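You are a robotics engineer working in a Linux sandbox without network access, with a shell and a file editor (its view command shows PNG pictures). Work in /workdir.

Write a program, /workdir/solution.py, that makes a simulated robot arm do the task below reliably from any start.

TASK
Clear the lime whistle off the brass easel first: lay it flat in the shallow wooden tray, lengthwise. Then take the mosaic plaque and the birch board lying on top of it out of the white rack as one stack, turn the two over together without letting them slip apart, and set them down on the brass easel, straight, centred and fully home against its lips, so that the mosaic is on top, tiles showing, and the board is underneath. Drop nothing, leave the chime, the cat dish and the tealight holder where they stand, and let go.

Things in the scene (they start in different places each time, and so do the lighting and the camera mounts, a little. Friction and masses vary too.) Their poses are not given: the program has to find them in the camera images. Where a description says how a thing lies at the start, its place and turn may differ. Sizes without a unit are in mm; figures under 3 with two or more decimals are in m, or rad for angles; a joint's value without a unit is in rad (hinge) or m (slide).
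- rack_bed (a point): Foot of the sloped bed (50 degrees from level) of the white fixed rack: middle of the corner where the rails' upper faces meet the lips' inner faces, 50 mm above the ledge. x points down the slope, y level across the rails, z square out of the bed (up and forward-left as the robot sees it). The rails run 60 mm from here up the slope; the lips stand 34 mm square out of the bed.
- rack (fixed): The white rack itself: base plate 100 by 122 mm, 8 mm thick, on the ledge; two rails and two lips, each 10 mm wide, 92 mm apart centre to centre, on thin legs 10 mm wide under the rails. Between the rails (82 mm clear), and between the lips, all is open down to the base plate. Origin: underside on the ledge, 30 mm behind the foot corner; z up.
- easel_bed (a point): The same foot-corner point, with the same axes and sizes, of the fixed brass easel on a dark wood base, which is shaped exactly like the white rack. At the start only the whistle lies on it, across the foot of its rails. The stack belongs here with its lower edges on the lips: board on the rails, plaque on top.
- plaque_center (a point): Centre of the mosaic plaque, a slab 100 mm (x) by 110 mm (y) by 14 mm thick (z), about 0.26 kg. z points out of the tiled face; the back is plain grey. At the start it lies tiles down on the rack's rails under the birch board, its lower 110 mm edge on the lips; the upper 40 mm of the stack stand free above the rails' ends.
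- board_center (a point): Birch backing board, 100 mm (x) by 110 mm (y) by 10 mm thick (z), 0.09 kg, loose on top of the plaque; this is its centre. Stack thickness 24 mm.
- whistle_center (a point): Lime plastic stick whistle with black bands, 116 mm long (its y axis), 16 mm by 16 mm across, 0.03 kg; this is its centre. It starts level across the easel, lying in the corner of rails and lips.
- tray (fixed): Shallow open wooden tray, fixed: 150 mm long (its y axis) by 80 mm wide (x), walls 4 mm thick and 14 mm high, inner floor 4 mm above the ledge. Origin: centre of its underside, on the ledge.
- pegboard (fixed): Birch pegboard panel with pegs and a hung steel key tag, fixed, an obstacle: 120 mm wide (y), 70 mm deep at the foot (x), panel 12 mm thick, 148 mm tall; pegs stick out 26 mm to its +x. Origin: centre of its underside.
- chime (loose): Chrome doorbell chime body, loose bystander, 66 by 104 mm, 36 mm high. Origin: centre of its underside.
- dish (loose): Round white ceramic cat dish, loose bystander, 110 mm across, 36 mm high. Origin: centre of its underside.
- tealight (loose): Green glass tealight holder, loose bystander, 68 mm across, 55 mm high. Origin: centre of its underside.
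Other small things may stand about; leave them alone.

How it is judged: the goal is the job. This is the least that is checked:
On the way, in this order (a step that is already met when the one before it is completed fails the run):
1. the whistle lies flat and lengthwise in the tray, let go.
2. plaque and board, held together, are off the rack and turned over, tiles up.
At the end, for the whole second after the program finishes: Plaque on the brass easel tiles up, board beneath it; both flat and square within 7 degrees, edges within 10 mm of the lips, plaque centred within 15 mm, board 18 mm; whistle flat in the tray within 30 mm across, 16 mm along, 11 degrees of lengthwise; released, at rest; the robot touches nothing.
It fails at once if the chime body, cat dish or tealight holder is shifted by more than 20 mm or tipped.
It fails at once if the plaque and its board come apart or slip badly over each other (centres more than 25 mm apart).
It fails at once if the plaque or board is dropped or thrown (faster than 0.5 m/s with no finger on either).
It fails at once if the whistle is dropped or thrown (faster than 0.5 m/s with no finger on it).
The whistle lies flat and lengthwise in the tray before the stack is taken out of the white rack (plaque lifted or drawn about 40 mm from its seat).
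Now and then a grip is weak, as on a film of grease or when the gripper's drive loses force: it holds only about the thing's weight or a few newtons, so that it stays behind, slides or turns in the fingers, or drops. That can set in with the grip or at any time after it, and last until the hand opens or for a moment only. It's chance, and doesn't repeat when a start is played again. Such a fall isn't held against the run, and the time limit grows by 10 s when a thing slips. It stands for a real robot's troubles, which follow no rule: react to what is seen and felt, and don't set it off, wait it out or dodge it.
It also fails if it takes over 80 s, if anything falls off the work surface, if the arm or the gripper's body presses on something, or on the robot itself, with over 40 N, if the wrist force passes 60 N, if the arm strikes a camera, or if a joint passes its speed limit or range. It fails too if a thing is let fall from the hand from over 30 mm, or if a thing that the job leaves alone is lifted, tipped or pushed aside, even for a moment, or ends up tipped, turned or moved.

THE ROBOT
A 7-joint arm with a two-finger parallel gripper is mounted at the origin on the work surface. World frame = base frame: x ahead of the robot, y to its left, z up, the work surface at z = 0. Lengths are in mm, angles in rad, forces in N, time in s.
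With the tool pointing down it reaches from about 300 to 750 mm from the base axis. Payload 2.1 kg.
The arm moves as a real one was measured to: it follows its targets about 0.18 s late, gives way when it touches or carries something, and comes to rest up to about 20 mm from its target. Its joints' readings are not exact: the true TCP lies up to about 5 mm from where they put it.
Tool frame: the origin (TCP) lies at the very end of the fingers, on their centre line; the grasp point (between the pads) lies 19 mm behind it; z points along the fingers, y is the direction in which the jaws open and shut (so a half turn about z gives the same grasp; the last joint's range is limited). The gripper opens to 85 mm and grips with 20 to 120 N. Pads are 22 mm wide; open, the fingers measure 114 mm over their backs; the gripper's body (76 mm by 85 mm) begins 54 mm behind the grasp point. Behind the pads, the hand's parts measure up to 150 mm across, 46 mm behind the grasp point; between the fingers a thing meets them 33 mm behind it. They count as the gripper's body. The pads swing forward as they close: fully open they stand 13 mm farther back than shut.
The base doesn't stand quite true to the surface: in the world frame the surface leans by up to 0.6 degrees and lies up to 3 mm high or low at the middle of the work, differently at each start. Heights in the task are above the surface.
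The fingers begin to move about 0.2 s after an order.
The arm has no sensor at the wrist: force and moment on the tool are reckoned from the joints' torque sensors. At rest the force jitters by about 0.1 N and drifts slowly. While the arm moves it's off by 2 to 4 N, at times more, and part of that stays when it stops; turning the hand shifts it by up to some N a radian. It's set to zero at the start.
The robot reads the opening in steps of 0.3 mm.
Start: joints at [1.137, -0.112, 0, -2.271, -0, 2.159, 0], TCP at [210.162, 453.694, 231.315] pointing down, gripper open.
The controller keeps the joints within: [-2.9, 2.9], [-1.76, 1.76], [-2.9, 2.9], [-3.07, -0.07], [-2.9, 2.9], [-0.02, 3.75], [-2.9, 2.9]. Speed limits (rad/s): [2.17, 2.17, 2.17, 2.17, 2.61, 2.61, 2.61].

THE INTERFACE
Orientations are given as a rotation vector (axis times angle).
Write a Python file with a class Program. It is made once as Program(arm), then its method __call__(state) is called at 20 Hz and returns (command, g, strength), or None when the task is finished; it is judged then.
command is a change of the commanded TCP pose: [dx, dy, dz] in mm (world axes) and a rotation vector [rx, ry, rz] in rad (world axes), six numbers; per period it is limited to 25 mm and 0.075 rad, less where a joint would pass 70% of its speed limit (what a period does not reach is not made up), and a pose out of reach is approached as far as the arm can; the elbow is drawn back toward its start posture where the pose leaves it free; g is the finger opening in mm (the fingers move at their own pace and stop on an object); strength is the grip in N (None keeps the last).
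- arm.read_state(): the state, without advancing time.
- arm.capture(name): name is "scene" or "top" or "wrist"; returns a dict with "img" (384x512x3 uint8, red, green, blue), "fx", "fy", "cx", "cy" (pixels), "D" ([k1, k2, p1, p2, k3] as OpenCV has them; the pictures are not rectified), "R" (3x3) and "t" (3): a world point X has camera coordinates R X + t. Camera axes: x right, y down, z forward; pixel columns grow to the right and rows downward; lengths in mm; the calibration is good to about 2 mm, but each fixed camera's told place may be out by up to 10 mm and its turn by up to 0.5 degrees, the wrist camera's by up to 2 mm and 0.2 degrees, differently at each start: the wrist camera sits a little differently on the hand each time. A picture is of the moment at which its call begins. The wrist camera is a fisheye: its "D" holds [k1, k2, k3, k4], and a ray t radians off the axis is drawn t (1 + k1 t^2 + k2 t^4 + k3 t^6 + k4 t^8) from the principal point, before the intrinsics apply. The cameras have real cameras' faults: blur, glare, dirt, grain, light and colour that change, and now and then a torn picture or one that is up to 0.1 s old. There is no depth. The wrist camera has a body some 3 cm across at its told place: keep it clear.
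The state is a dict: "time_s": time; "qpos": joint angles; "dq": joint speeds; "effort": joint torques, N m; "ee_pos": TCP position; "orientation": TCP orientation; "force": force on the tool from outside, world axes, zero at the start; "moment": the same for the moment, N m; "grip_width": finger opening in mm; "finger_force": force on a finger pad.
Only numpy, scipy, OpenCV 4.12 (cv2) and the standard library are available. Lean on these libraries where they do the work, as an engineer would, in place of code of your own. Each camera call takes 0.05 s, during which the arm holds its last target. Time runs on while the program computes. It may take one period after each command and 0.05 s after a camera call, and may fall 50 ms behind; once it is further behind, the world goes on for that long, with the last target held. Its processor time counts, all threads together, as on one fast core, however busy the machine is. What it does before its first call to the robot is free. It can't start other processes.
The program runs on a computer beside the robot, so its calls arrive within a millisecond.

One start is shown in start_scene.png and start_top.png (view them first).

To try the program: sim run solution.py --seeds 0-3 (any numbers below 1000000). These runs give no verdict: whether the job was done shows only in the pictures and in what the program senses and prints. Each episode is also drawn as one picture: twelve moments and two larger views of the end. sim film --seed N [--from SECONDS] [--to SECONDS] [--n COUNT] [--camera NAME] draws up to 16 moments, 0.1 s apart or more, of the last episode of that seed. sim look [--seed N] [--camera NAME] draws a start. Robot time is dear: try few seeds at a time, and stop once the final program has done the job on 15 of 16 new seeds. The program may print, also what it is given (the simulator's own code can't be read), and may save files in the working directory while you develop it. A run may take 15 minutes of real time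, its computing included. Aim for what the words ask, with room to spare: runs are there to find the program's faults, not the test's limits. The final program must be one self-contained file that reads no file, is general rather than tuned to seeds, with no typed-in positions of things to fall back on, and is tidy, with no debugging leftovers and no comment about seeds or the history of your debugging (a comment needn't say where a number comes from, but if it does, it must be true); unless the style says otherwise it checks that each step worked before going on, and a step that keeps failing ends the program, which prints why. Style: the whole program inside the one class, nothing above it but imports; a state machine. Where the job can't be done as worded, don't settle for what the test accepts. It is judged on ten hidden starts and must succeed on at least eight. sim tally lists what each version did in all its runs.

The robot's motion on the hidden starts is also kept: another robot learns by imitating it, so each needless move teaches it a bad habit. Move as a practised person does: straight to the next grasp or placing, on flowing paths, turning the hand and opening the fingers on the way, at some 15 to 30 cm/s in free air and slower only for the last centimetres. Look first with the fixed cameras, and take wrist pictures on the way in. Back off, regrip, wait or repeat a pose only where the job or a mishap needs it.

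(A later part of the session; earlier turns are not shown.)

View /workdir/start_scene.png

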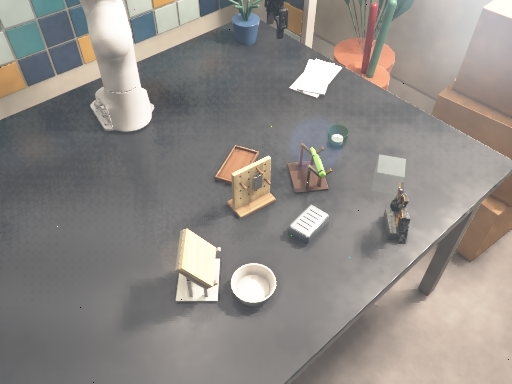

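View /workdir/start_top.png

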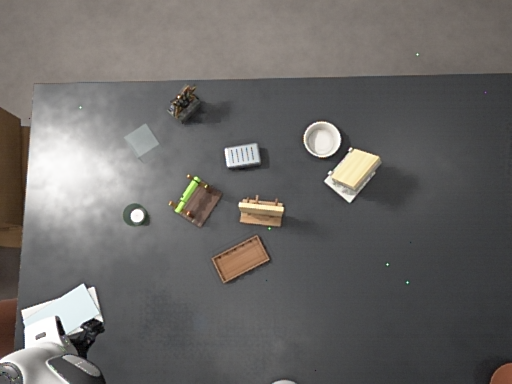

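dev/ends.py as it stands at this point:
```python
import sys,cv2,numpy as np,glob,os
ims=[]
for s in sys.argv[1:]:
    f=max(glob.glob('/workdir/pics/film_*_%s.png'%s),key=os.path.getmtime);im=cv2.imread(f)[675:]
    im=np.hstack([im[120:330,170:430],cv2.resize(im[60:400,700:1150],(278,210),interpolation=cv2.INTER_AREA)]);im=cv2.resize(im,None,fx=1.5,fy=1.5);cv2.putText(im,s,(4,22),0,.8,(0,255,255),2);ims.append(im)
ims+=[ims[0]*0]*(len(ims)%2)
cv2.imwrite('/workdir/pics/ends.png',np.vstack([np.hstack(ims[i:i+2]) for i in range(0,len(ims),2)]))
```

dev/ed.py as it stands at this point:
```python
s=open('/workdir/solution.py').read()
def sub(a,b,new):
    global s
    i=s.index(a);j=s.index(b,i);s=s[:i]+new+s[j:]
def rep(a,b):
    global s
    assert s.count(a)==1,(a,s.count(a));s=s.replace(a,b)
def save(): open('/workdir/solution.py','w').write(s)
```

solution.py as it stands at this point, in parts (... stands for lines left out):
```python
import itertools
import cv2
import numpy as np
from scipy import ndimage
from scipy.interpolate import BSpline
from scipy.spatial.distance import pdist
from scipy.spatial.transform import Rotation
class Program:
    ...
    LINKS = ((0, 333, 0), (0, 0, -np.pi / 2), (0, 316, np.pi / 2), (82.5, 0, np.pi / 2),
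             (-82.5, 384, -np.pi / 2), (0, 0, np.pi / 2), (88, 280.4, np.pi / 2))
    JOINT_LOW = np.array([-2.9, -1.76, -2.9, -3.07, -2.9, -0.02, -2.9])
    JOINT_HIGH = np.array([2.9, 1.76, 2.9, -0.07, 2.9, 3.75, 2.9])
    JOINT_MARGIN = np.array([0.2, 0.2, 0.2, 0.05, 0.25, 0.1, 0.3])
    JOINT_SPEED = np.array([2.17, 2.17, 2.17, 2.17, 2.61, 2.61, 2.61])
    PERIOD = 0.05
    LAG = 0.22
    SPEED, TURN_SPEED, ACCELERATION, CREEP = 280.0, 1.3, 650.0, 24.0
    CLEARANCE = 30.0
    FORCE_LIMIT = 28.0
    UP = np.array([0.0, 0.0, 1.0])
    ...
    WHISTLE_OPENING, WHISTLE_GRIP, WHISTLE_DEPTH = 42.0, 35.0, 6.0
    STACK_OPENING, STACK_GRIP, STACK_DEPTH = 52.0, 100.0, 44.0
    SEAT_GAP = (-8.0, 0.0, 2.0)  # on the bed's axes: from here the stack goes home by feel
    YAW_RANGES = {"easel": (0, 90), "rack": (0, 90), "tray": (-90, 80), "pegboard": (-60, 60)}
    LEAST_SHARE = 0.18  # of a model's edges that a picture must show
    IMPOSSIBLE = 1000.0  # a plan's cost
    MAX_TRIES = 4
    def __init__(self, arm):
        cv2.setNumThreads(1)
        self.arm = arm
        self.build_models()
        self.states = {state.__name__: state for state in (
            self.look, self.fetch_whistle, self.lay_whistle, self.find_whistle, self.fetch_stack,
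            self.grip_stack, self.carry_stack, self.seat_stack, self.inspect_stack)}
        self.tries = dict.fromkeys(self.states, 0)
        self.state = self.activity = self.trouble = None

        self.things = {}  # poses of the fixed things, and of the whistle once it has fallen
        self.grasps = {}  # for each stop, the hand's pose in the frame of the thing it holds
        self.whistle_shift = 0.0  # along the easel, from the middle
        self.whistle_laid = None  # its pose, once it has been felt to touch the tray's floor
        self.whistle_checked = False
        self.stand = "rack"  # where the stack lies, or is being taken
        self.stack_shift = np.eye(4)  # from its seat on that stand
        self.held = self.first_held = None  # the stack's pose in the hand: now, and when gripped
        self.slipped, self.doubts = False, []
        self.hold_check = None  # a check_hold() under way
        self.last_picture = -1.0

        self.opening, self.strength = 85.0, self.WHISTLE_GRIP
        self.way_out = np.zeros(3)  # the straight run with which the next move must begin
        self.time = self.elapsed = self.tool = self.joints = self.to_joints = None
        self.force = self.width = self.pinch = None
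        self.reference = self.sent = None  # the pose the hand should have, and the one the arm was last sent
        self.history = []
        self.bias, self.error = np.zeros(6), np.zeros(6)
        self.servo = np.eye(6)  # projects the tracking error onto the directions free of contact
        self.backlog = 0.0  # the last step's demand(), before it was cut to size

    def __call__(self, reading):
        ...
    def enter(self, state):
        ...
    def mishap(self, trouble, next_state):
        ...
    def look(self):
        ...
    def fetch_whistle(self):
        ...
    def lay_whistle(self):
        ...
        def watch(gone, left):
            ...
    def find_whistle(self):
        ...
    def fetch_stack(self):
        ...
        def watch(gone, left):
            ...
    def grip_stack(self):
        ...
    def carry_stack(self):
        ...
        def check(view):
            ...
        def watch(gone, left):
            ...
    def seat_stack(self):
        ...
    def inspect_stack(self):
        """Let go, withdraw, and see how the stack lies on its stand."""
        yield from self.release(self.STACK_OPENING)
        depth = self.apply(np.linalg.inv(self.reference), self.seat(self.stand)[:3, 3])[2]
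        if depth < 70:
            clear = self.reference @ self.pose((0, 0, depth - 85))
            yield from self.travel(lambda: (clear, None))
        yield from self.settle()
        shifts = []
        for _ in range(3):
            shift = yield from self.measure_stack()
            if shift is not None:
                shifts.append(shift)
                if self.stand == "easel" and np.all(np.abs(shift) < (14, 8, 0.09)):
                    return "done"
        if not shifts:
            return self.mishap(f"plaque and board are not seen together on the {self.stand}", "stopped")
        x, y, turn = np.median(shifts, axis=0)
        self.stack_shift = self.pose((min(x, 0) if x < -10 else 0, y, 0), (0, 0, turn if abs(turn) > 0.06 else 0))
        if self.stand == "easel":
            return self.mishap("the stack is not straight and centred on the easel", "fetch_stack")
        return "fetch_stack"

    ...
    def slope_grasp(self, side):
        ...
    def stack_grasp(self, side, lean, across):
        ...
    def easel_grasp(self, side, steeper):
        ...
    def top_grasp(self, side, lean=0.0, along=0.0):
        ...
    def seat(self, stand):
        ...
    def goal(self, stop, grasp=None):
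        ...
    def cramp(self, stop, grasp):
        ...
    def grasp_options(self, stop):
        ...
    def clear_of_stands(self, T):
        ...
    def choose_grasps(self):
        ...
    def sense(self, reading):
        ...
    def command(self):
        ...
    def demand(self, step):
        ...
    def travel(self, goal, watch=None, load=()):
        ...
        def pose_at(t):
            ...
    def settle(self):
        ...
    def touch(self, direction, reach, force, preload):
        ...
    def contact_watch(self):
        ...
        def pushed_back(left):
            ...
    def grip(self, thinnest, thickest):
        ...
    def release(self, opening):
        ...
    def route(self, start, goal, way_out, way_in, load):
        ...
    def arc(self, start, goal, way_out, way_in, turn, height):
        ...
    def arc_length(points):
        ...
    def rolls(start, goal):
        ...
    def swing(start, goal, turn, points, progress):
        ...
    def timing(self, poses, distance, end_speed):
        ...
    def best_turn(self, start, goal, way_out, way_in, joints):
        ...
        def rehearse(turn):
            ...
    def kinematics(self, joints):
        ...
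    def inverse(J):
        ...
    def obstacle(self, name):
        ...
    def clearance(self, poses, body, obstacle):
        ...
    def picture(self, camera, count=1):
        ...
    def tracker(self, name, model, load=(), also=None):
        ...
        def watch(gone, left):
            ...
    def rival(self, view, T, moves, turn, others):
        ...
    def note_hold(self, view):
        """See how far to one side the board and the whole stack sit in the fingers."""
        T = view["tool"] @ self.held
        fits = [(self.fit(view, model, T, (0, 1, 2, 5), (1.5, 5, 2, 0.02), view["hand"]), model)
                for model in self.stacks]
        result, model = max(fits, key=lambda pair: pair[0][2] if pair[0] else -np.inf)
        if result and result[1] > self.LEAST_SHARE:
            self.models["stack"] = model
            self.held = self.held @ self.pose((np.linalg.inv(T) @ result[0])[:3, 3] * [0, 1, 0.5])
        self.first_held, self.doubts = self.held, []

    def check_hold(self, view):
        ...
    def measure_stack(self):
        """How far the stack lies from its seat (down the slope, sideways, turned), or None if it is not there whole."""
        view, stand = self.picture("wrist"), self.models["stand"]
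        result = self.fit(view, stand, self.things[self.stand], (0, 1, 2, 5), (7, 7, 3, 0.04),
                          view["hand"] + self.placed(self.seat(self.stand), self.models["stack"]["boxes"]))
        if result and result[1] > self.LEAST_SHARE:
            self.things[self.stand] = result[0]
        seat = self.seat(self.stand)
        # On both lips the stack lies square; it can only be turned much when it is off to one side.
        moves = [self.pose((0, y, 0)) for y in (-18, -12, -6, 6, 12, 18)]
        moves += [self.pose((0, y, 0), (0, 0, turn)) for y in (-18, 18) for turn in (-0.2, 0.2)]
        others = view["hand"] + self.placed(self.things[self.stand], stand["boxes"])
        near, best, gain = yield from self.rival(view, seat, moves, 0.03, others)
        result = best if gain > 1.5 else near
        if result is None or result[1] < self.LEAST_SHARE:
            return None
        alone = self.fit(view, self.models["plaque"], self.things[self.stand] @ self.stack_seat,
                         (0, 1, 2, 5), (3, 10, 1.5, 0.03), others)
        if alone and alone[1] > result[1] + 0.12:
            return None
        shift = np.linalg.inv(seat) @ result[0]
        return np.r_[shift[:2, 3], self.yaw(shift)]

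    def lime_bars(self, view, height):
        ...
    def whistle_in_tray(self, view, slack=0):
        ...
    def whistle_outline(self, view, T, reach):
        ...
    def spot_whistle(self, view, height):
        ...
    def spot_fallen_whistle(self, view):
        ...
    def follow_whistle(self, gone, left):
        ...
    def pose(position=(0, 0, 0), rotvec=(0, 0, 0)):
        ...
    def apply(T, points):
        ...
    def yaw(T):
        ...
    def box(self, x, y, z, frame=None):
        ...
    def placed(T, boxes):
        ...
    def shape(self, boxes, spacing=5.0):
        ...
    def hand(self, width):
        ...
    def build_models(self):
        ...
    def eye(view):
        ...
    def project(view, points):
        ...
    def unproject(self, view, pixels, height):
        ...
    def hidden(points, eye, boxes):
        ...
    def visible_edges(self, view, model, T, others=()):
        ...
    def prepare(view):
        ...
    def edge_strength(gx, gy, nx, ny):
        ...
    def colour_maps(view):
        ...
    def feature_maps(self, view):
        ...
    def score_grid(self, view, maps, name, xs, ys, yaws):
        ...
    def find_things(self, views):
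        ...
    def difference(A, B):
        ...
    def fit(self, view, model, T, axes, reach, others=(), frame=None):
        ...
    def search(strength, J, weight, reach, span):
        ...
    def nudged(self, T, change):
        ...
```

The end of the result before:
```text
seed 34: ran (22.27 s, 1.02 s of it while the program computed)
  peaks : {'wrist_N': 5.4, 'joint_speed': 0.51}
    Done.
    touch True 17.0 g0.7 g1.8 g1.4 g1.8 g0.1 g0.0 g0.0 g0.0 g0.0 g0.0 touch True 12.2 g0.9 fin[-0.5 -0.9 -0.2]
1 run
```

```bash
cd /workdir; cat dev/wrap.py dev/h3.py dev/show.py; python3 dev/ends.py 34
```

View /workdir/pics/ends.png

```text

import pickle, time as _t
Base = Program
class Program(Base):
    def __init__(s, arm):
        super().__init__(arm); s.log=[]; s.pics=[]; s.fits=[]; s.notes=[]; s.np=s.nf=0; fn='/workdir/data/run_%d.pkl'%_t.time_ns(); s.f=open(fn,'wb'); print(fn)
    def picture(s, camera, count=1):
        v=super().picture(camera,count)
        s.pics.append(dict(time=s.time,state=s.state,cam=camera,tool=s.tool,width=s.width,things=dict(s.things),held=s.held,view={k:x for k,x in v.items() if k not in('gx','gy')}))
        return v
    def fit(s, view, model, T, *a, **k):
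        r=super().fit(view,model,T,*a,**k)
        s.fits.append((s.time,len(s.pics)-1,[n for n,m in s.models.items() if m is model],T,r)); return r
    def rival(s,*a):
        r=yield from super().rival(*a); s.notes.append('g%.1f'%r[2]); return r
    def measure_stack(s):
        r=yield from super().measure_stack(); s.notes.append('fin%s'%(None if r is None else (r*[1,1,57.3]).round(1))); return r
    def touch(s,*a):
        p=s.tool[:3,3]; r=yield from super().touch(*a); s.notes.append('touch %s %.1f'%(r,(s.tool[:3,3]-p)@a[0])); return r
    def __call__(s, st):
        t0=_t.process_time()
        try: r=super().__call__(st)
        except Exception:
            import traceback; print(traceback.format_exc()); r=None
        s.log.append(dict(st=st,state=s.state,ref=s.reference,bias=s.bias.copy(),sent=s.sent,g=s.opening,cpu=_t.process_time()-t0))
        pickle.dump((s.log[-1],s.pics[s.np:],s.fits[s.nf:]),s.f); s.f.flush(); s.np,s.nf=len(s.pics),len(s.fits)
        if r is None: print(*s.notes)
        return r
from util import *
sys.path.insert(0,'/workdir')
import solution,itertools
from multiprocessing import Pool
def run(g):
    try:
        while True: next(g)
    except StopIteration as e: return e.value
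class Q(solution.Program):
    def picture(s,*a): return s.v
    def fit(s,v,m,*a):
        r=super().fit(v,m,*a)
        if m is s.models['plaque']: s.alone=r and r[1]
        return r
    def rival(s,*a):
        r=yield from super().rival(*a);s.gain=r[2];s.sh=r[0] and r[0][1];return r
def go(s):
  P=Q(None);d=pickle.load(open('data/r%s.pkl'%s,'rb'));first=True;o=[];fin=[];tr=[]
  for p in d['pics']:
    if p['cam']!='wrist':continue
    P.v=P.prepare(p['view']);P.v['tool']=p['tool'];P.v['hand']=P.placed(p['tool'],P.hand(p['width']));P.things=dict(p['things'])
    if p['state'] in('carry_stack','grip_stack'):
        if first:P.held=p['held'];P.note_hold(P.v);H=P.held;first=False;o.append('/')
        run(P.check_hold(P.v));o.append('%.0f'%P.gain+'!'*P.slipped);P.held=H;P.slipped=False
    else: first=True
    if p['state']=='lay_whistle':
        T=p['things']['tray'].copy();T[2,3]=p['things']['easel'][2,3];r=P.fit(P.v,P.models['tray'],T,(0,1,2,5),(9,9,4,.05),P.v['hand']);tr.append('%.0f(%.2f)'%(r[0][2,3],r[1]))
    if p['state'] in('inspect_stack','withdraw'):
        P.stand=min(('rack','easel'),key=lambda n:np.linalg.norm((P.things[n]-P.tool if 0 else P.things[n]-p['tool'])[:3,3]));P.alone=0
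        r=run(P.measure_stack());fin.append('%s sh%.2f/%.2f %s'%(P.stand[0],P.sh,P.alone,None if r is None else (r*[1,1,57]).round().astype(int)))
  return '%s %s | tray %s\n    %s'%(s,' '.join(o),' '.join(tr[-3:]),' '.join(fin[-4:]))
print('\n'.join(Pool(4).map(go,sys.argv[1:])))
from util import *
sys.path.insert(0,'/workdir')
import solution
P=solution.Program(None)
d=pickle.load(open('data/r%s.pkl'%sys.argv[1],'rb'))
mode=sys.argv[2];t0,t1=(float(x) for x in sys.argv[3:5]) if len(sys.argv)>4 else (0,99);k=int(sys.argv[5]) if len(sys.argv)>5 else 1
if 'f' in mode:
  for t,i,n,T,r in d['fits']:
    if t0<=t<=t1 and t>0:
        p=d['pics'][i];print('%.2f'%t,i,n,'dist %d'%np.linalg.norm(p['tool'][:3,3]-T[:3,3]),None if r is None else (r[0][:3,3],round(yaw(r[0]),1),round(r[1],2)))
if 'l' in mode:
  for l in d['log'][::k]:
    st=l['st']
    if t0<=st['time_s']<=t1:
        e=P.difference(P.pose(st['ee_pos'],st['orientation']),l['ref'])
        print('%.2f'%st['time_s'],l['state'][:7],st['ee_pos'].round(0),'e',e[:3].round(1),'%.1f'%np.degrees(np.linalg.norm(e[3:])),'b',l['bias'][:3].round(0),'F',st['force'].round(1),'w %.1f %.0f'%(st['grip_width'],st['finger_force']),'cpu%d'%(l['cpu']*1e3),st['qpos'].round(1) if 'q' in mode else '')
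if 'p' in mode:
  ims=[]
  for p in [p for p in d['pics'] if t0<=p['time']<=t1 and p['cam']=='wrist'][::k]:
    im=cv2.resize(p['view']['img'][100:300,170:390,::-1],None,fx=1.8,fy=1.8,interpolation=cv2.INTER_CUBIC);cv2.putText(im,'%.2f'%p['time'],(2,14),0,.5,(0,255,255));ims.append(im)
  sheet(ims,4)
```

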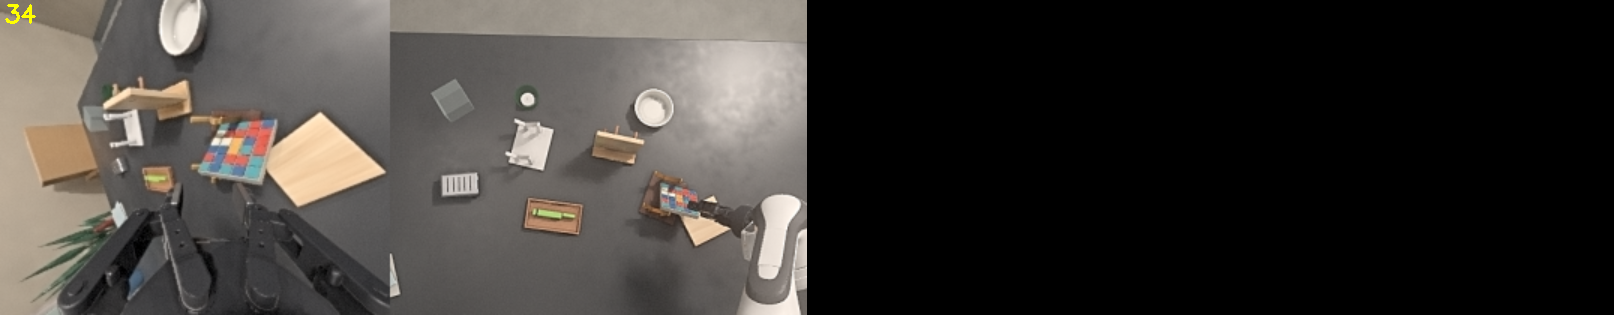

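```bash
cd /workdir; sim film --seed 34 --from 0 --to 22 --n 12 --camera scene; python3 dev/show.py 34 f 17 23 | tail -40; python3 dev/show.py 34 p 15 23
```

```text
picture: /workdir/pics/part_1_34.png
18.02 29 ['stack'] dist 24 (array([ 478.25, -183.8 ,  155.52]), np.float64(78.9), np.float64(0.49))
18.02 29 ['stack'] dist 24 (array([ 474.88, -181.87,  155.49]), np.float64(68.3), np.float64(0.59))
18.02 29 ['stack'] dist 24 (array([ 475.58, -182.09,  156.01]), np.float64(63.6), np.float64(0.54))
18.07 29 ['stack'] dist 24 (array([ 485.2 , -183.52,  155.2 ]), np.float64(45.6), np.float64(0.45))
18.07 29 ['stack'] dist 24 (array([ 485.51, -183.1 ,  154.88]), np.float64(38.4), np.float64(0.43))
18.07 29 ['stack'] dist 3 (array([ 474.42, -191.05,  169.71]), np.float64(70.7), np.float64(0.65))
18.07 29 ['stack'] dist 16 (array([ 475.  , -185.34,  161.24]), np.float64(69.0), np.float64(0.63))
18.07 29 ['stack'] dist 36 (array([ 475.25, -177.59,  149.03]), np.float64(67.3), np.float64(0.56))
18.07 30 ['stand'] dist 138 (array([ 493.61, -191.6 ,   -3.75]), np.float64(68.8), np.float64(0.57))
18.18 30 ['stack'] dist 6 (array([ 475.15, -190.9 ,  128.56]), np.float64(70.3), np.float64(0.66))
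18.23 30 ['stack'] dist 11 (array([ 469.36, -192.35,  130.55]), np.float64(104.7), np.float64(0.51))
18.23 30 ['stack'] dist 10 (array([ 473.6 , -193.01,  130.33]), np.float64(96.0), np.float64(0.55))
18.23 30 ['stack'] dist 9 (array([ 472.7 , -190.33,  128.35]), np.float64(80.2), np.float64(0.53))
18.23 30 ['stack'] dist 9 (array([ 475.45, -189.96,  127.01]), np.float64(69.6), np.float64(0.66))
18.23 30 ['stack'] dist 10 (array([ 478.77, -189.96,  125.86]), np.float64(60.1), np.float64(0.58))
18.23 30 ['stack'] dist 11 (array([ 483.36, -190.2 ,  124.29]), np.float64(48.1), np.float64(0.51))
18.27 30 ['stack'] dist 13 (array([ 482.94, -189.98,  124.26]), np.float64(41.4), np.float64(0.46))
18.27 30 ['stack'] dist 24 (array([ 470.26, -185.47,  119.83]), np.float64(104.2), np.float64(0.48))
18.27 30 ['stack'] dist 24 (array([ 474.81, -186.46,  119.35]), np.float64(94.8), np.float64(0.51))
18.27 30 ['stack'] dist 24 (array([ 478.79, -186.26,  117.7 ]), np.float64(79.1), np.float64(0.49))
18.27 30 ['stack'] dist 24 (array([ 475.45, -184.49,  118.22]), np.float64(68.3), np.float64(0.6))
18.27 30 ['stack'] dist 24 (array([ 479.3 , -185.55,  119.04]), np.float64(58.4), np.float64(0.54))
18.32 30 ['stack'] dist 24 (array([ 484.  , -186.34,  118.27]), np.float64(47.1), np.float64(0.5))
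18.32 30 ['stack'] dist 24 (array([ 483.48, -185.66,  117.88]), np.float64(39.7), np.float64(0.47))
18.32 30 ['stack'] dist 3 (array([ 475.12, -193.42,  132.2 ]), np.float64(70.8), np.float64(0.66))
18.32 30 ['stack'] dist 16 (array([ 475.58, -187.89,  123.85]), np.float64(69.0), np.float64(0.64))
18.32 30 ['stack'] dist 36 (array([ 475.68, -180.26,  111.7 ]), np.float64(67.3), np.float64(0.58))
20.82 31 ['stand'] dist 170 (array([ 492.91, -189.25,   -3.45]), np.float64(67.8), np.float64(0.41))
20.82 31 ['stack'] dist 87 (array([ 493.78, -184.78,   91.1 ]), np.float64(68.2), np.float64(0.2))
20.93 31 ['stack'] dist 87 (array([ 480.01, -179.43,   92.79]), np.float64(67.3), np.float64(0.17))
20.93 31 ['stack'] dist 87 (array([ 482.54, -180.69,   93.29]), np.float64(67.9), np.float64(0.15))
20.93 31 ['stack'] dist 87 (array([ 491.35, -184.22,   92.89]), np.float64(67.8), np.float64(0.19))
20.93 31 ['stack'] dist 89 (array([ 495.29, -186.15,   93.59]), np.float64(69.2), np.float64(0.2))
20.93 31 ['stack'] dist 90 (array([ 503.74, -190.07,   93.59]), np.float64(67.6), np.float64(0.15))
20.93 31 ['stack'] dist 92 (array([ 510.99, -192.86,   93.46]), np.float64(67.8), np.float64(0.14))
20.98 31 ['stack'] dist 87 (array([ 480.97, -179.54,   92.74]), np.float64(85.6), np.float64(0.18))
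20.98 31 ['stack'] dist 87 (array([ 482.23, -178.04,   91.81]), np.float64(49.8), np.float64(0.13))
20.98 31 ['stack'] dist 92 (array([ 512.  , -192.84,   93.05]), np.float64(85.3), np.float64(0.13))
20.98 31 ['stack'] dist 92 (array([ 508.81, -191.89,   93.82]), np.float64(49.9), np.float64(0.15))
20.98 31 ['plaque'] dist 87 (array([ 493.05, -181.54,   92.58]), np.float64(67.8), np.float64(0.17))
```

View /workdir/pics/part_1_34.png

```bash
cd /workdir; cat dev/util.py | head -40; python3 dev/show.py 34 l 17.5 23 2
```

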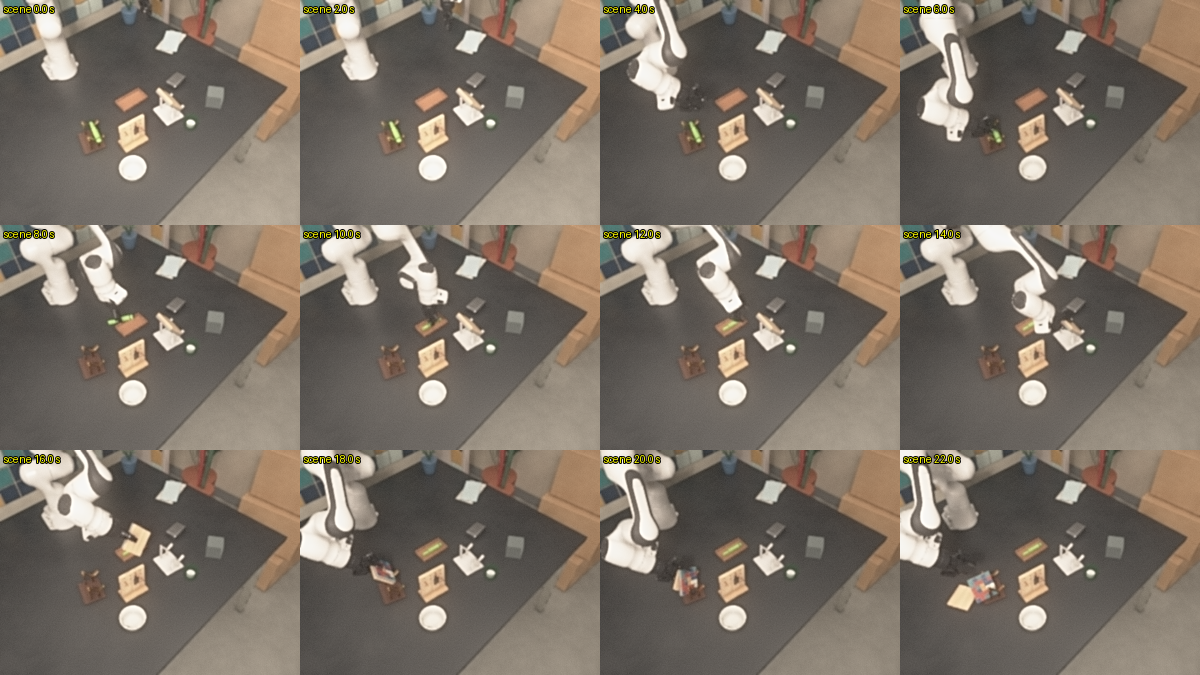

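```text
import pickle,numpy as np,cv2,time,sys
np.set_printoptions(precision=2,suppress=True,linewidth=200)
cv2.setNumThreads(1)
def yaw(T): return np.degrees(np.arctan2(T[1,0],T[0,0]))
def draw(P,view,items,r=70,k=4,others=(),centre=None):
    m,T=items[0]; c=P.project(view,P.apply(T,m['points'])).mean(0) if centre is None else np.array(centre,float)
    M=np.array([[k,0,k*(r-c[0])],[0,k,k*(r-c[1])]])
    im=cv2.warpAffine((255*(view['img'][...,::-1]/255)**.75).astype(np.uint8),M,(2*r*k,2*r*k),flags=cv2.INTER_CUBIC)
    for (m,T),col in zip(items,[(0,0,255),(255,0,255),(255,255,0),(0,255,255)]):
        for p in P.visible_edges(view,m,T,others)[1]: cv2.circle(im,tuple(np.round(M@[*p,1]).astype(int)),1,col,-1)
    return im
def sheet(ims,n,fn='pics/z.png'):
    ims=list(ims)+[ims[0]*0]*(-len(ims)%n); cv2.imwrite(fn,np.vstack([np.hstack(ims[i:i+n]) for i in range(0,len(ims),n)]))
17.52 carry_s [ 496. -163.  218.] e [17.5 29.6 44.8] 11.7 b [-3.  2.  9.] F [ 2.8  4.1 -1.7] w 23.0 98 cpu31 
17.68 carry_s [ 482. -181.  196.] e [ 6.  14.8 44.2] 4.4 b [-1.  0.  8.] F [ 1.3  2.9 -3. ] w 23.0 98 cpu8 
17.77 carry_s [ 474. -189.  179.] e [-1.8  5.6 38.2] 2.2 b [ 0. -1.  6.] F [ 1.3  3.8 -1.8] w 23.0 98 cpu33 
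17.93 carry_s [ 469. -197.  151.] e [-6.9 -4.4 23.1] 1.3 b [ 4. -0.  7.] F [ 1.2  3.3 -2.9] w 23.0 98 cpu7 
18.02 carry_s [ 470. -197.  137.] e [-6.4 -5.1 15.8] 1.9 b [5. 0. 8.] F [ 0.9  1.7 -3.3] w 23.0 98 cpu33 
18.18 carry_s [ 476. -191.  126.] e [-0.8 -1.1 11.2] 1.8 b [ 6. -0.  9.] F [ 3.2  2.6 -2.7] w 23.0 98 cpu5 
18.27 carry_s [ 479. -188.  122.] e [ 1.   1.3 10.9] 1.7 b [ 5. -1. 10.] F [ 3.   2.2 -2.2] w 23.0 98 cpu22 
18.38 carry_s [ 480. -187.  119.] e [ 1.5  1.6 11.2] 1.0 b [ 4. -2. 10.] F [ 2.8  2.1 -1.4] w 23.0 98 cpu2 
18.48 carry_s [ 478. -188.  116.] e [ 0.2  0.1 10.5] 0.5 b [ 4. -3.  9.] F [ 3.5  2.3 -1.6] w 23.0 98 cpu2 
18.57 carry_s [ 477. -190.  113.] e [-1.7 -1.8  8.9] 0.3 b [ 4. -3.  8.] F [ 3.2  2.5 -1.4] w 23.0 98 cpu1 
18.68 seat_st [ 476. -190.  109.] e [-3.  -3.6  7.5] 0.2 b [ 4. -3.  8.] F [ 2.9  2.5 -1. ] w 23.0 98 cpu1 
18.77 seat_st [ 476. -189.  107.] e [-2.7 -3.1  7. ] 0.3 b [ 5. -3.  8.] F [ 2.   2.8 -1. ] w 23.0 98 cpu1 
18.88 seat_st [ 478. -187.  105.] e [-1.8 -2.5  7. ] 0.2 b [ 5. -3.  8.] F [ 0.7  2.5 -1.1] w 23.0 98 cpu1 
18.98 seat_st [ 479. -186.  103.] e [-0.8 -2.3  7.3] 0.0 b [ 5. -3.  8.] F [ 1.   2.6 -1. ] w 23.0 98 cpu1 
19.07 seat_st [ 480. -185.  101.] e [-0.2 -2.   7.7] 0.1 b [ 5. -3.  8.] F [ 1.   2.8 -1.1] w 23.0 98 cpu1 
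19.18 seat_st [ 480. -185.  101.] e [-0.4 -3.   9.7] 0.1 b [ 4. -4.  7.] F [0.4 2.4 0.7] w 23.0 99 cpu1 
19.27 seat_st [ 480. -185.  101.] e [-0.8 -4.  11.8] 0.2 b [ 4. -4.  7.] F [0.1 2.2 2.4] w 23.0 99 cpu1 
19.38 inspect [ 480. -185.  101.] e [1.  0.4 2.1] 0.3 b [ 4. -4.  7.] F [-0.7  1.8  4.1] w 23.0 99 cpu1 
19.48 inspect [ 480. -185.  101.] e [1.  0.3 2.1] 0.4 b [ 4. -4.  7.] F [-1.   2.3  3.1] w 23.0 99 cpu1 
19.57 inspect [ 480. -185.  101.] e [1.1 0.1 2.3] 0.5 b [ 4. -4.  7.] F [ 0.8  3.1 -1.7] w 23.0 99 cpu1 
19.68 inspect [ 480. -186.  101.] e [ 1.2 -0.3  2.5] 0.7 b [ 4. -4.  7.] F [ 0.   3.  -0.8] w 36.2 1 cpu1 
19.77 inspect [ 480. -186.  101.] e [1.4 0.  1.8] 0.8 b [ 4. -4.  7.] F [ 0.6  3.3 -1.1] w 50.9 1 cpu3 
19.88 inspect [ 480. -187.  102.] e [ 2.7  3.  -2.4] 0.9 b [ 3. -4.  6.] F [ 0.4  3.3 -0.8] w 52.0 0 cpu1 
19.98 inspect [ 481. -187.  102.] e [  5.7   9.8 -11.7] 1.0 b [ 3. -3.  5.] F [ 0.5  3.6 -1.5] w 52.0 1 cpu1 
20.07 inspect [ 480. -188.  102.] e [  8.3  17.5 -23.4] 0.9 b [ 3. -3.  4.] F [ 0.6  4.  -1.7] w 52.0 0 cpu1 
20.18 inspect [ 477. -194.  104.] e [  8.8  19.5 -30.9] 0.7 b [ 2. -3.  5.] F [ 0.7  3.3 -2.9] w 52.0 0 cpu1 
20.27 inspect [ 475. -201.  112.] e [  8.4  17.9 -30.7] 1.0 b [ 2. -2.  7.] F [ 1.1  3.2 -3.4] w 52.0 0 cpu1 
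20.38 inspect [ 472. -209.  124.] e [  7.6  14.6 -24.5] 1.4 b [ 1. -3.  9.] F [ 2.1  2.8 -2.7] w 52.0 0 cpu1 
20.48 inspect [ 470. -217.  138.] e [  6.8  10.7 -15.6] 1.5 b [ 1. -2. 10.] F [ 1.8  2.9 -1.6] w 52.0 0 cpu1 
20.57 inspect [ 468. -223.  150.] e [ 5.8  7.5 -7.9] 1.4 b [ 0. -2.  9.] F [ 1.7  3.2 -0.7] w 52.0 0 cpu1 
20.68 inspect [ 466. -227.  157.] e [ 3.8  3.7 -0.6] 1.1 b [-1. -2.  8.] F [ 2.2  2.5 -0.6] w 52.0 0 cpu1 
20.77 inspect [ 464. -229.  160.] e [2.2 1.8 2.2] 0.8 b [-1. -2.  6.] F [2.2 2.5 0.5] w 52.0 0 cpu1 
20.93 inspect [ 462. -229.  159.] e [0.8 1.4 1.9] 0.4 b [-2. -2.  5.] F [ 2.8  3.1 -0.1] w 52.0 0 cpu35
```

```bash
cd /workdir; sim film --seed 34 --from 18.6 --to 20.8 --n 12 --camera wrist; cat > dev/fin.py <<'EOF'
from util import *
sys.path.insert(0,'/workdir')
import solution,glob,re
P=solution.Program(None);ims=[]
for s in sys.argv[1:]:
    d=pickle.load(open('data/r%s.pkl'%s,'rb'))
    p=[p for p in d['pics'] if p['cam']=='wrist'][-1]
    P.things=p['things'];T=P.seat('easel')
    im=draw(P,p['view'],[(P.models['stack'],T)],r=66,k=3);cv2.putText(im,s,(2,14),0,.5,(0,255,255));ims.append(im)
sheet(ims,4)
EOF
ls data/r*.pkl; python3 dev/fin.py 34 22 23 31 27 28 29 30 32 20 25 26; OMP_NUM_THREADS=1 python3 dev/h3.py 34 22 23 31 27 28 29 30 32 20 21 25 26 33 0 6 19 5 7
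```

```text
picture: /workdir/pics/part_2_34.png
data/r0.pkl
data/r19.pkl
data/r20.pkl
data/r21.pkl
data/r22.pkl
data/r23.pkl
data/r24.pkl
data/r25.pkl
data/r26.pkl
data/r27.pkl
data/r28.pkl
data/r29.pkl
data/r30.pkl
data/r31.pkl
data/r32.pkl
data/r33.pkl
data/r34.pkl
data/r5.pkl
data/r6.pkl
data/r7.pkl
34 / 1 2 1 2 0 0 0 0 0 0 | tray -2(0.69) -2(0.79) -2(0.81)
    e sh0.20/0.17 [-1 -1  0]
22 / 0 3 4 3 2 2 | tray -1(0.77) -0(0.78) -1(0.83)
    e sh0.54/0.56 [2 6 0]
23 / 1 0 0 3 0 0 1 2 1 1 | tray 3(0.75) 1(0.77) 5(0.80)
    e sh0.51/0.40 [  0 -12   0]
31 / 1 1 0 0 2 2 1 2 2 4 | tray 1(0.61) 2(0.64) 1(0.69)
    e sh0.61/0.51 [0 0 0]
27 / 0 0 1 2 1 1 2 1 0 0 2 0 0 0 1 | tray 3(0.71) 3(0.81) 2(0.80)
    e sh0.63/0.41 [ 2 16 12]
28 / 1 2 2 2 2 1 1 1 0 | tray -0(0.51) 1(0.66) 1(0.66)
    e sh0.64/0.47 [0 0 0]
29 / 0 0 0 0 0 0 0 0 0 0 | tray 3(0.48) 3(0.52) 4(0.57)
    e sh0.31/0.25 [0 0 0]
30 / 1 0 1 2 4 2 1 0 0 0 1 | tray 0(0.66) -0(0.72) -0(0.73)
    e sh0.53/0.45 [0 0 0]
32 / 1 2 2 1 0 1 0 0 0 0 0 0 | tray 4(0.76) 3(0.83) 3(0.84)
    e sh0.69/0.54 [-1  0  0]
20 / 0 0 0 0 2 0 0 0 0 0 0 | tray 2(0.73) 1(0.69) 2(0.77)
    e sh0.58/0.52 [ 0 -8  0]
21 / 1 1 1 / 0 0 0 0 0 0 / 0 0 0 0 0 0 / 0 0 0 0 0 0 0 0 0 0 0 0 0 | tray 6(0.69) 4(0.76) 4(0.76)
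    r sh0.67/0.62 [0 0 0] r sh0.65/0.60 [0 0 0] r sh0.66/0.64 [0 0 0] e sh0.72/0.48 [0 0 0]
25 / 3 3 3 2 0 0 0 0 0 | tray 3(0.70) 2(0.82) 3(0.84)
    e sh0.67/0.51 [ 0 -1  0]
26 / 0 0 0 0 1 0 0 0 0 0 0 0 | tray -1(0.68) -1(0.72) -1(0.76)
    e sh0.61/0.44 [0 0 0]
33 / 0 0 / 0 0 / 1 0 1 0 0 0 1 | tray 1(0.76) 1(0.81) 1(0.84)
    r sh0.64/0.50 [1 5 0] r sh0.66/0.48 [0 0 0] r sh0.66/0.49 [0 0 0] e sh0.63/0.45 [1 6 0]
0 / 5 4 5 6 1 2 2 0 0 0 | tray 3(0.59) 2(0.67) 2(0.71)
    e sh0.57/0.47 [0 1 0]
6 / 0 0 0 0 0 0 0 0 1 1 | tray 4(0.55) 4(0.66) 4(0.68)
    e sh0.47/0.41 [0 1 0]
19 / 0 0 0 0 1 0 0 0 0 0 | tray 2(0.70) 1(0.74) 1(0.73)
    e sh0.64/0.51 [0 1 0]
5 / 2 1 2 2 1 1 1 2 2 2 | tray 3(0.62) 2(0.81) 1(0.82)
    e sh0.74/0.61 [0 0 0]
7 / 0 0 0 2 2 1 0 0 0 0 1 2 0 0 0 0 0 1 | tray 5(0.62) 4(0.81) 4(0.82)
    e sh0.66/0.52 [0 0 0]
```

View /workdir/pics/part_2_34.png

View /workdir/pics/z.png

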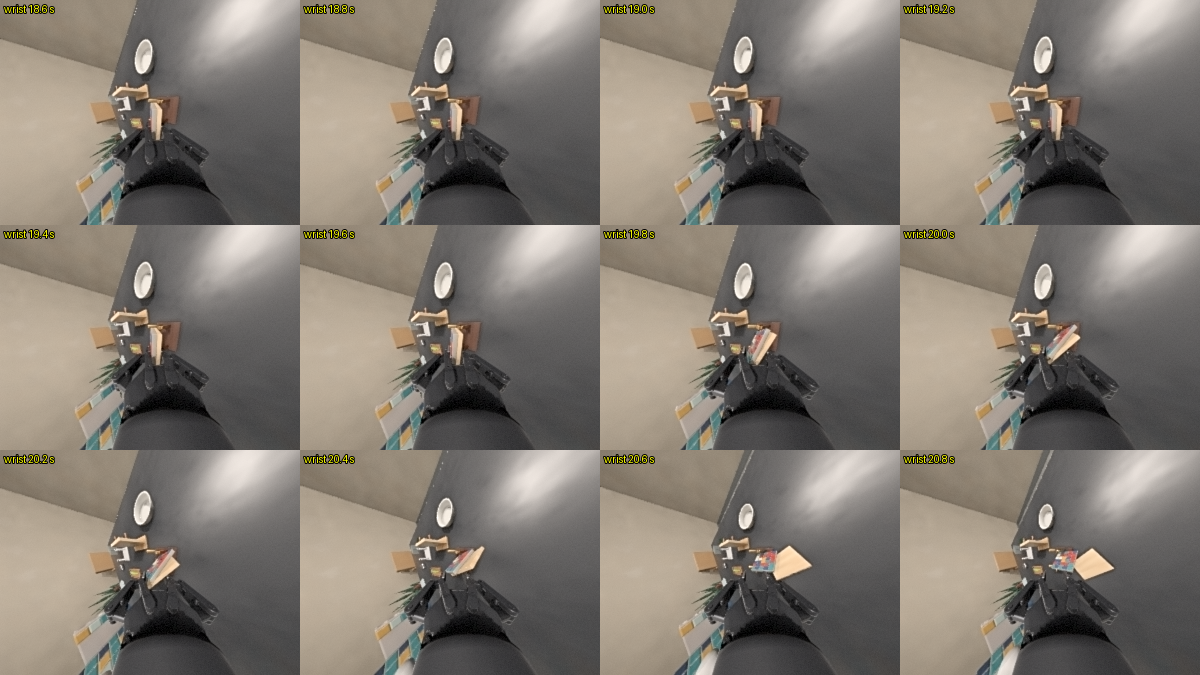

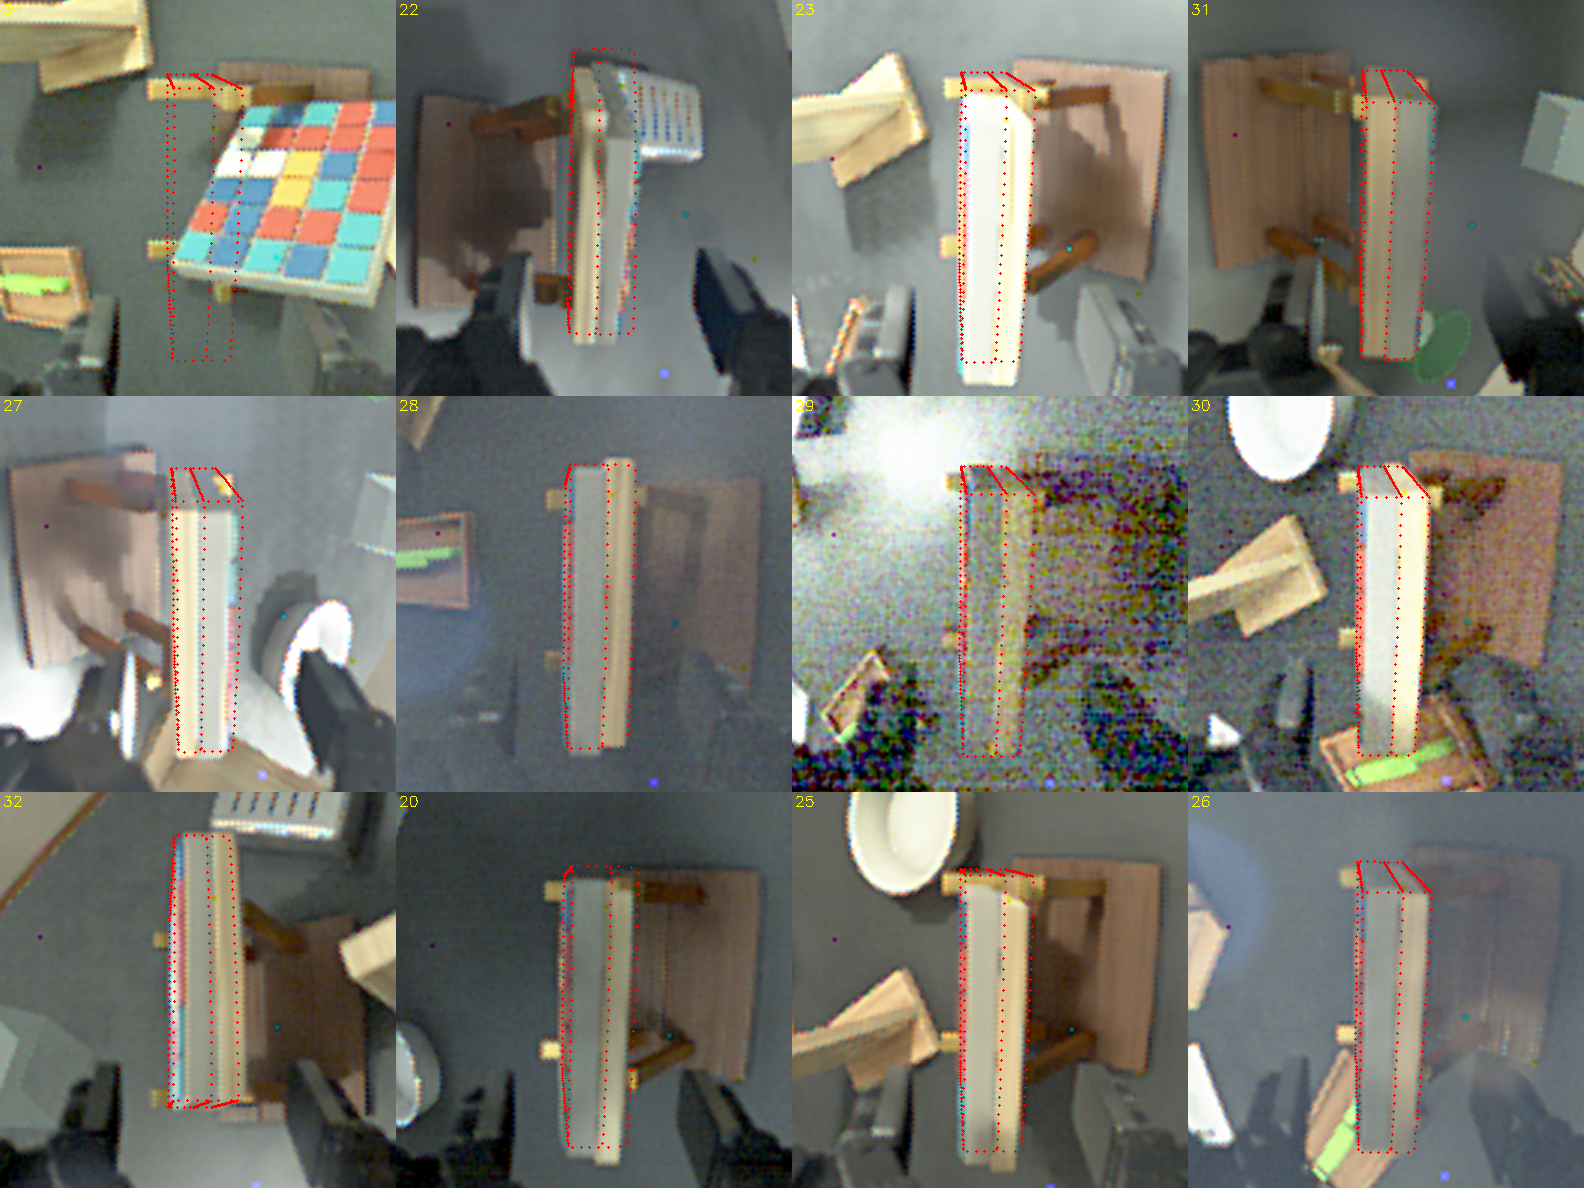

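```bash
cd /workdir/dev && cat > e21.py <<'EOF'
from ed import *
rep("""        # On both lips the stack lies square; it can only be turned much when it is off to one side.
        moves = [self.pose((0, y, 0)) for y in (-18, -12, -6, 6, 12, 18)]
        moves += [self.pose((0, y, 0), (0, 0, turn)) for y in (-18, 18) for turn in (-0.2, 0.2)]
""","""        # Farther than this to one side it would miss a rail and fall.
        moves = [self.pose((0, y, 0)) for y in (-12, -8, -4, 4, 8, 12)]
""")
rep("""        if result is None or result[1] < self.LEAST_SHARE:
            return None
        alone""","""        if result is None or result[1] < max(self.LEAST_SHARE, 0.5 * self.stack_share):
            return None
        alone""")
rep("""            self.models["stack"] = model
""","""            self.models["stack"], self.stack_share = model, result[1]
""")
rep("""        self.slipped, self.doubts = False, []
""","""        self.stack_share = 0.0  # of its edges that showed when it was gripped
        self.slipped, self.doubts = False, []
""")
rep("""        x, y, turn = np.median(shifts, axis=0)
        self.stack_shift = self.pose((min(x, 0) if x < -10 else 0, y, 0), (0, 0, turn if abs(turn) > 0.06 else 0))
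""","""        x, y, turn = np.median(shifts, axis=0)
        self.stack_shift = self.pose((x if x < -10 else 0, y, 0), (0, 0, turn if abs(turn) > 0.06 else 0))
""")
save()
EOF
python3 e21.py; cd ..; sed -i "s|fin.append('%s sh%.2f/%.2f %s'%(P.stand\[0\],P.sh,|fin.append('%s g%.1f grip%.2f sh%.2f/%.2f %s'%(P.stand[0],P.gain,P.stack_share,P.sh,|" dev/h3.py; OMP_NUM_THREADS=1 python3 dev/h3.py 34 22 23 31 27 28 29 30 32 20 21 25 26 33 0 6 19 5 7 | grep -v tray
```

```text
    e g0.5 grip0.57 sh0.20/0.00 None
    e g2.4 grip0.72 sh0.54/0.56 [2 5 0]
    e g2.4 grip0.57 sh0.51/0.40 [  0 -12   0]
    e g0.0 grip0.47 sh0.61/0.51 [0 0 0]
    e g1.0 grip0.58 sh0.63/0.41 [0 1 0]
    e g0.3 grip0.49 sh0.64/0.47 [0 0 0]
    e g0.8 grip0.30 sh0.31/0.25 [0 0 0]
    e g0.2 grip0.42 sh0.53/0.45 [0 0 0]
    e g2.0 grip0.55 sh0.69/0.54 [-6 -2  0]
    e g4.3 grip0.57 sh0.58/0.52 [ 0 -8  0]
    r g0.0 grip0.67 sh0.67/0.62 [0 0 0] r g0.0 grip0.67 sh0.65/0.60 [0 0 0] r g0.0 grip0.67 sh0.66/0.64 [0 0 0] e g0.0 grip0.65 sh0.72/0.48 [0 0 0]
    e g0.6 grip0.49 sh0.67/0.51 [ 0 -1  0]
    e g0.0 grip0.49 sh0.61/0.44 [0 0 0]
    r g3.5 grip0.56 sh0.64/0.50 [1 1 0] r g0.0 grip0.56 sh0.66/0.48 [0 0 0] r g0.0 grip0.56 sh0.66/0.49 [0 0 0] e g1.2 grip0.55 sh0.63/0.45 [0 0 0]
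    e g0.0 grip0.54 sh0.57/0.47 [0 1 0]
    e g0.0 grip0.54 sh0.47/0.41 [0 1 0]
    e g0.6 grip0.67 sh0.64/0.51 [0 1 0]
    e g1.2 grip0.61 sh0.74/0.61 [0 0 0]
    e g0.0 grip0.62 sh0.66/0.52 [0 0 0]
```

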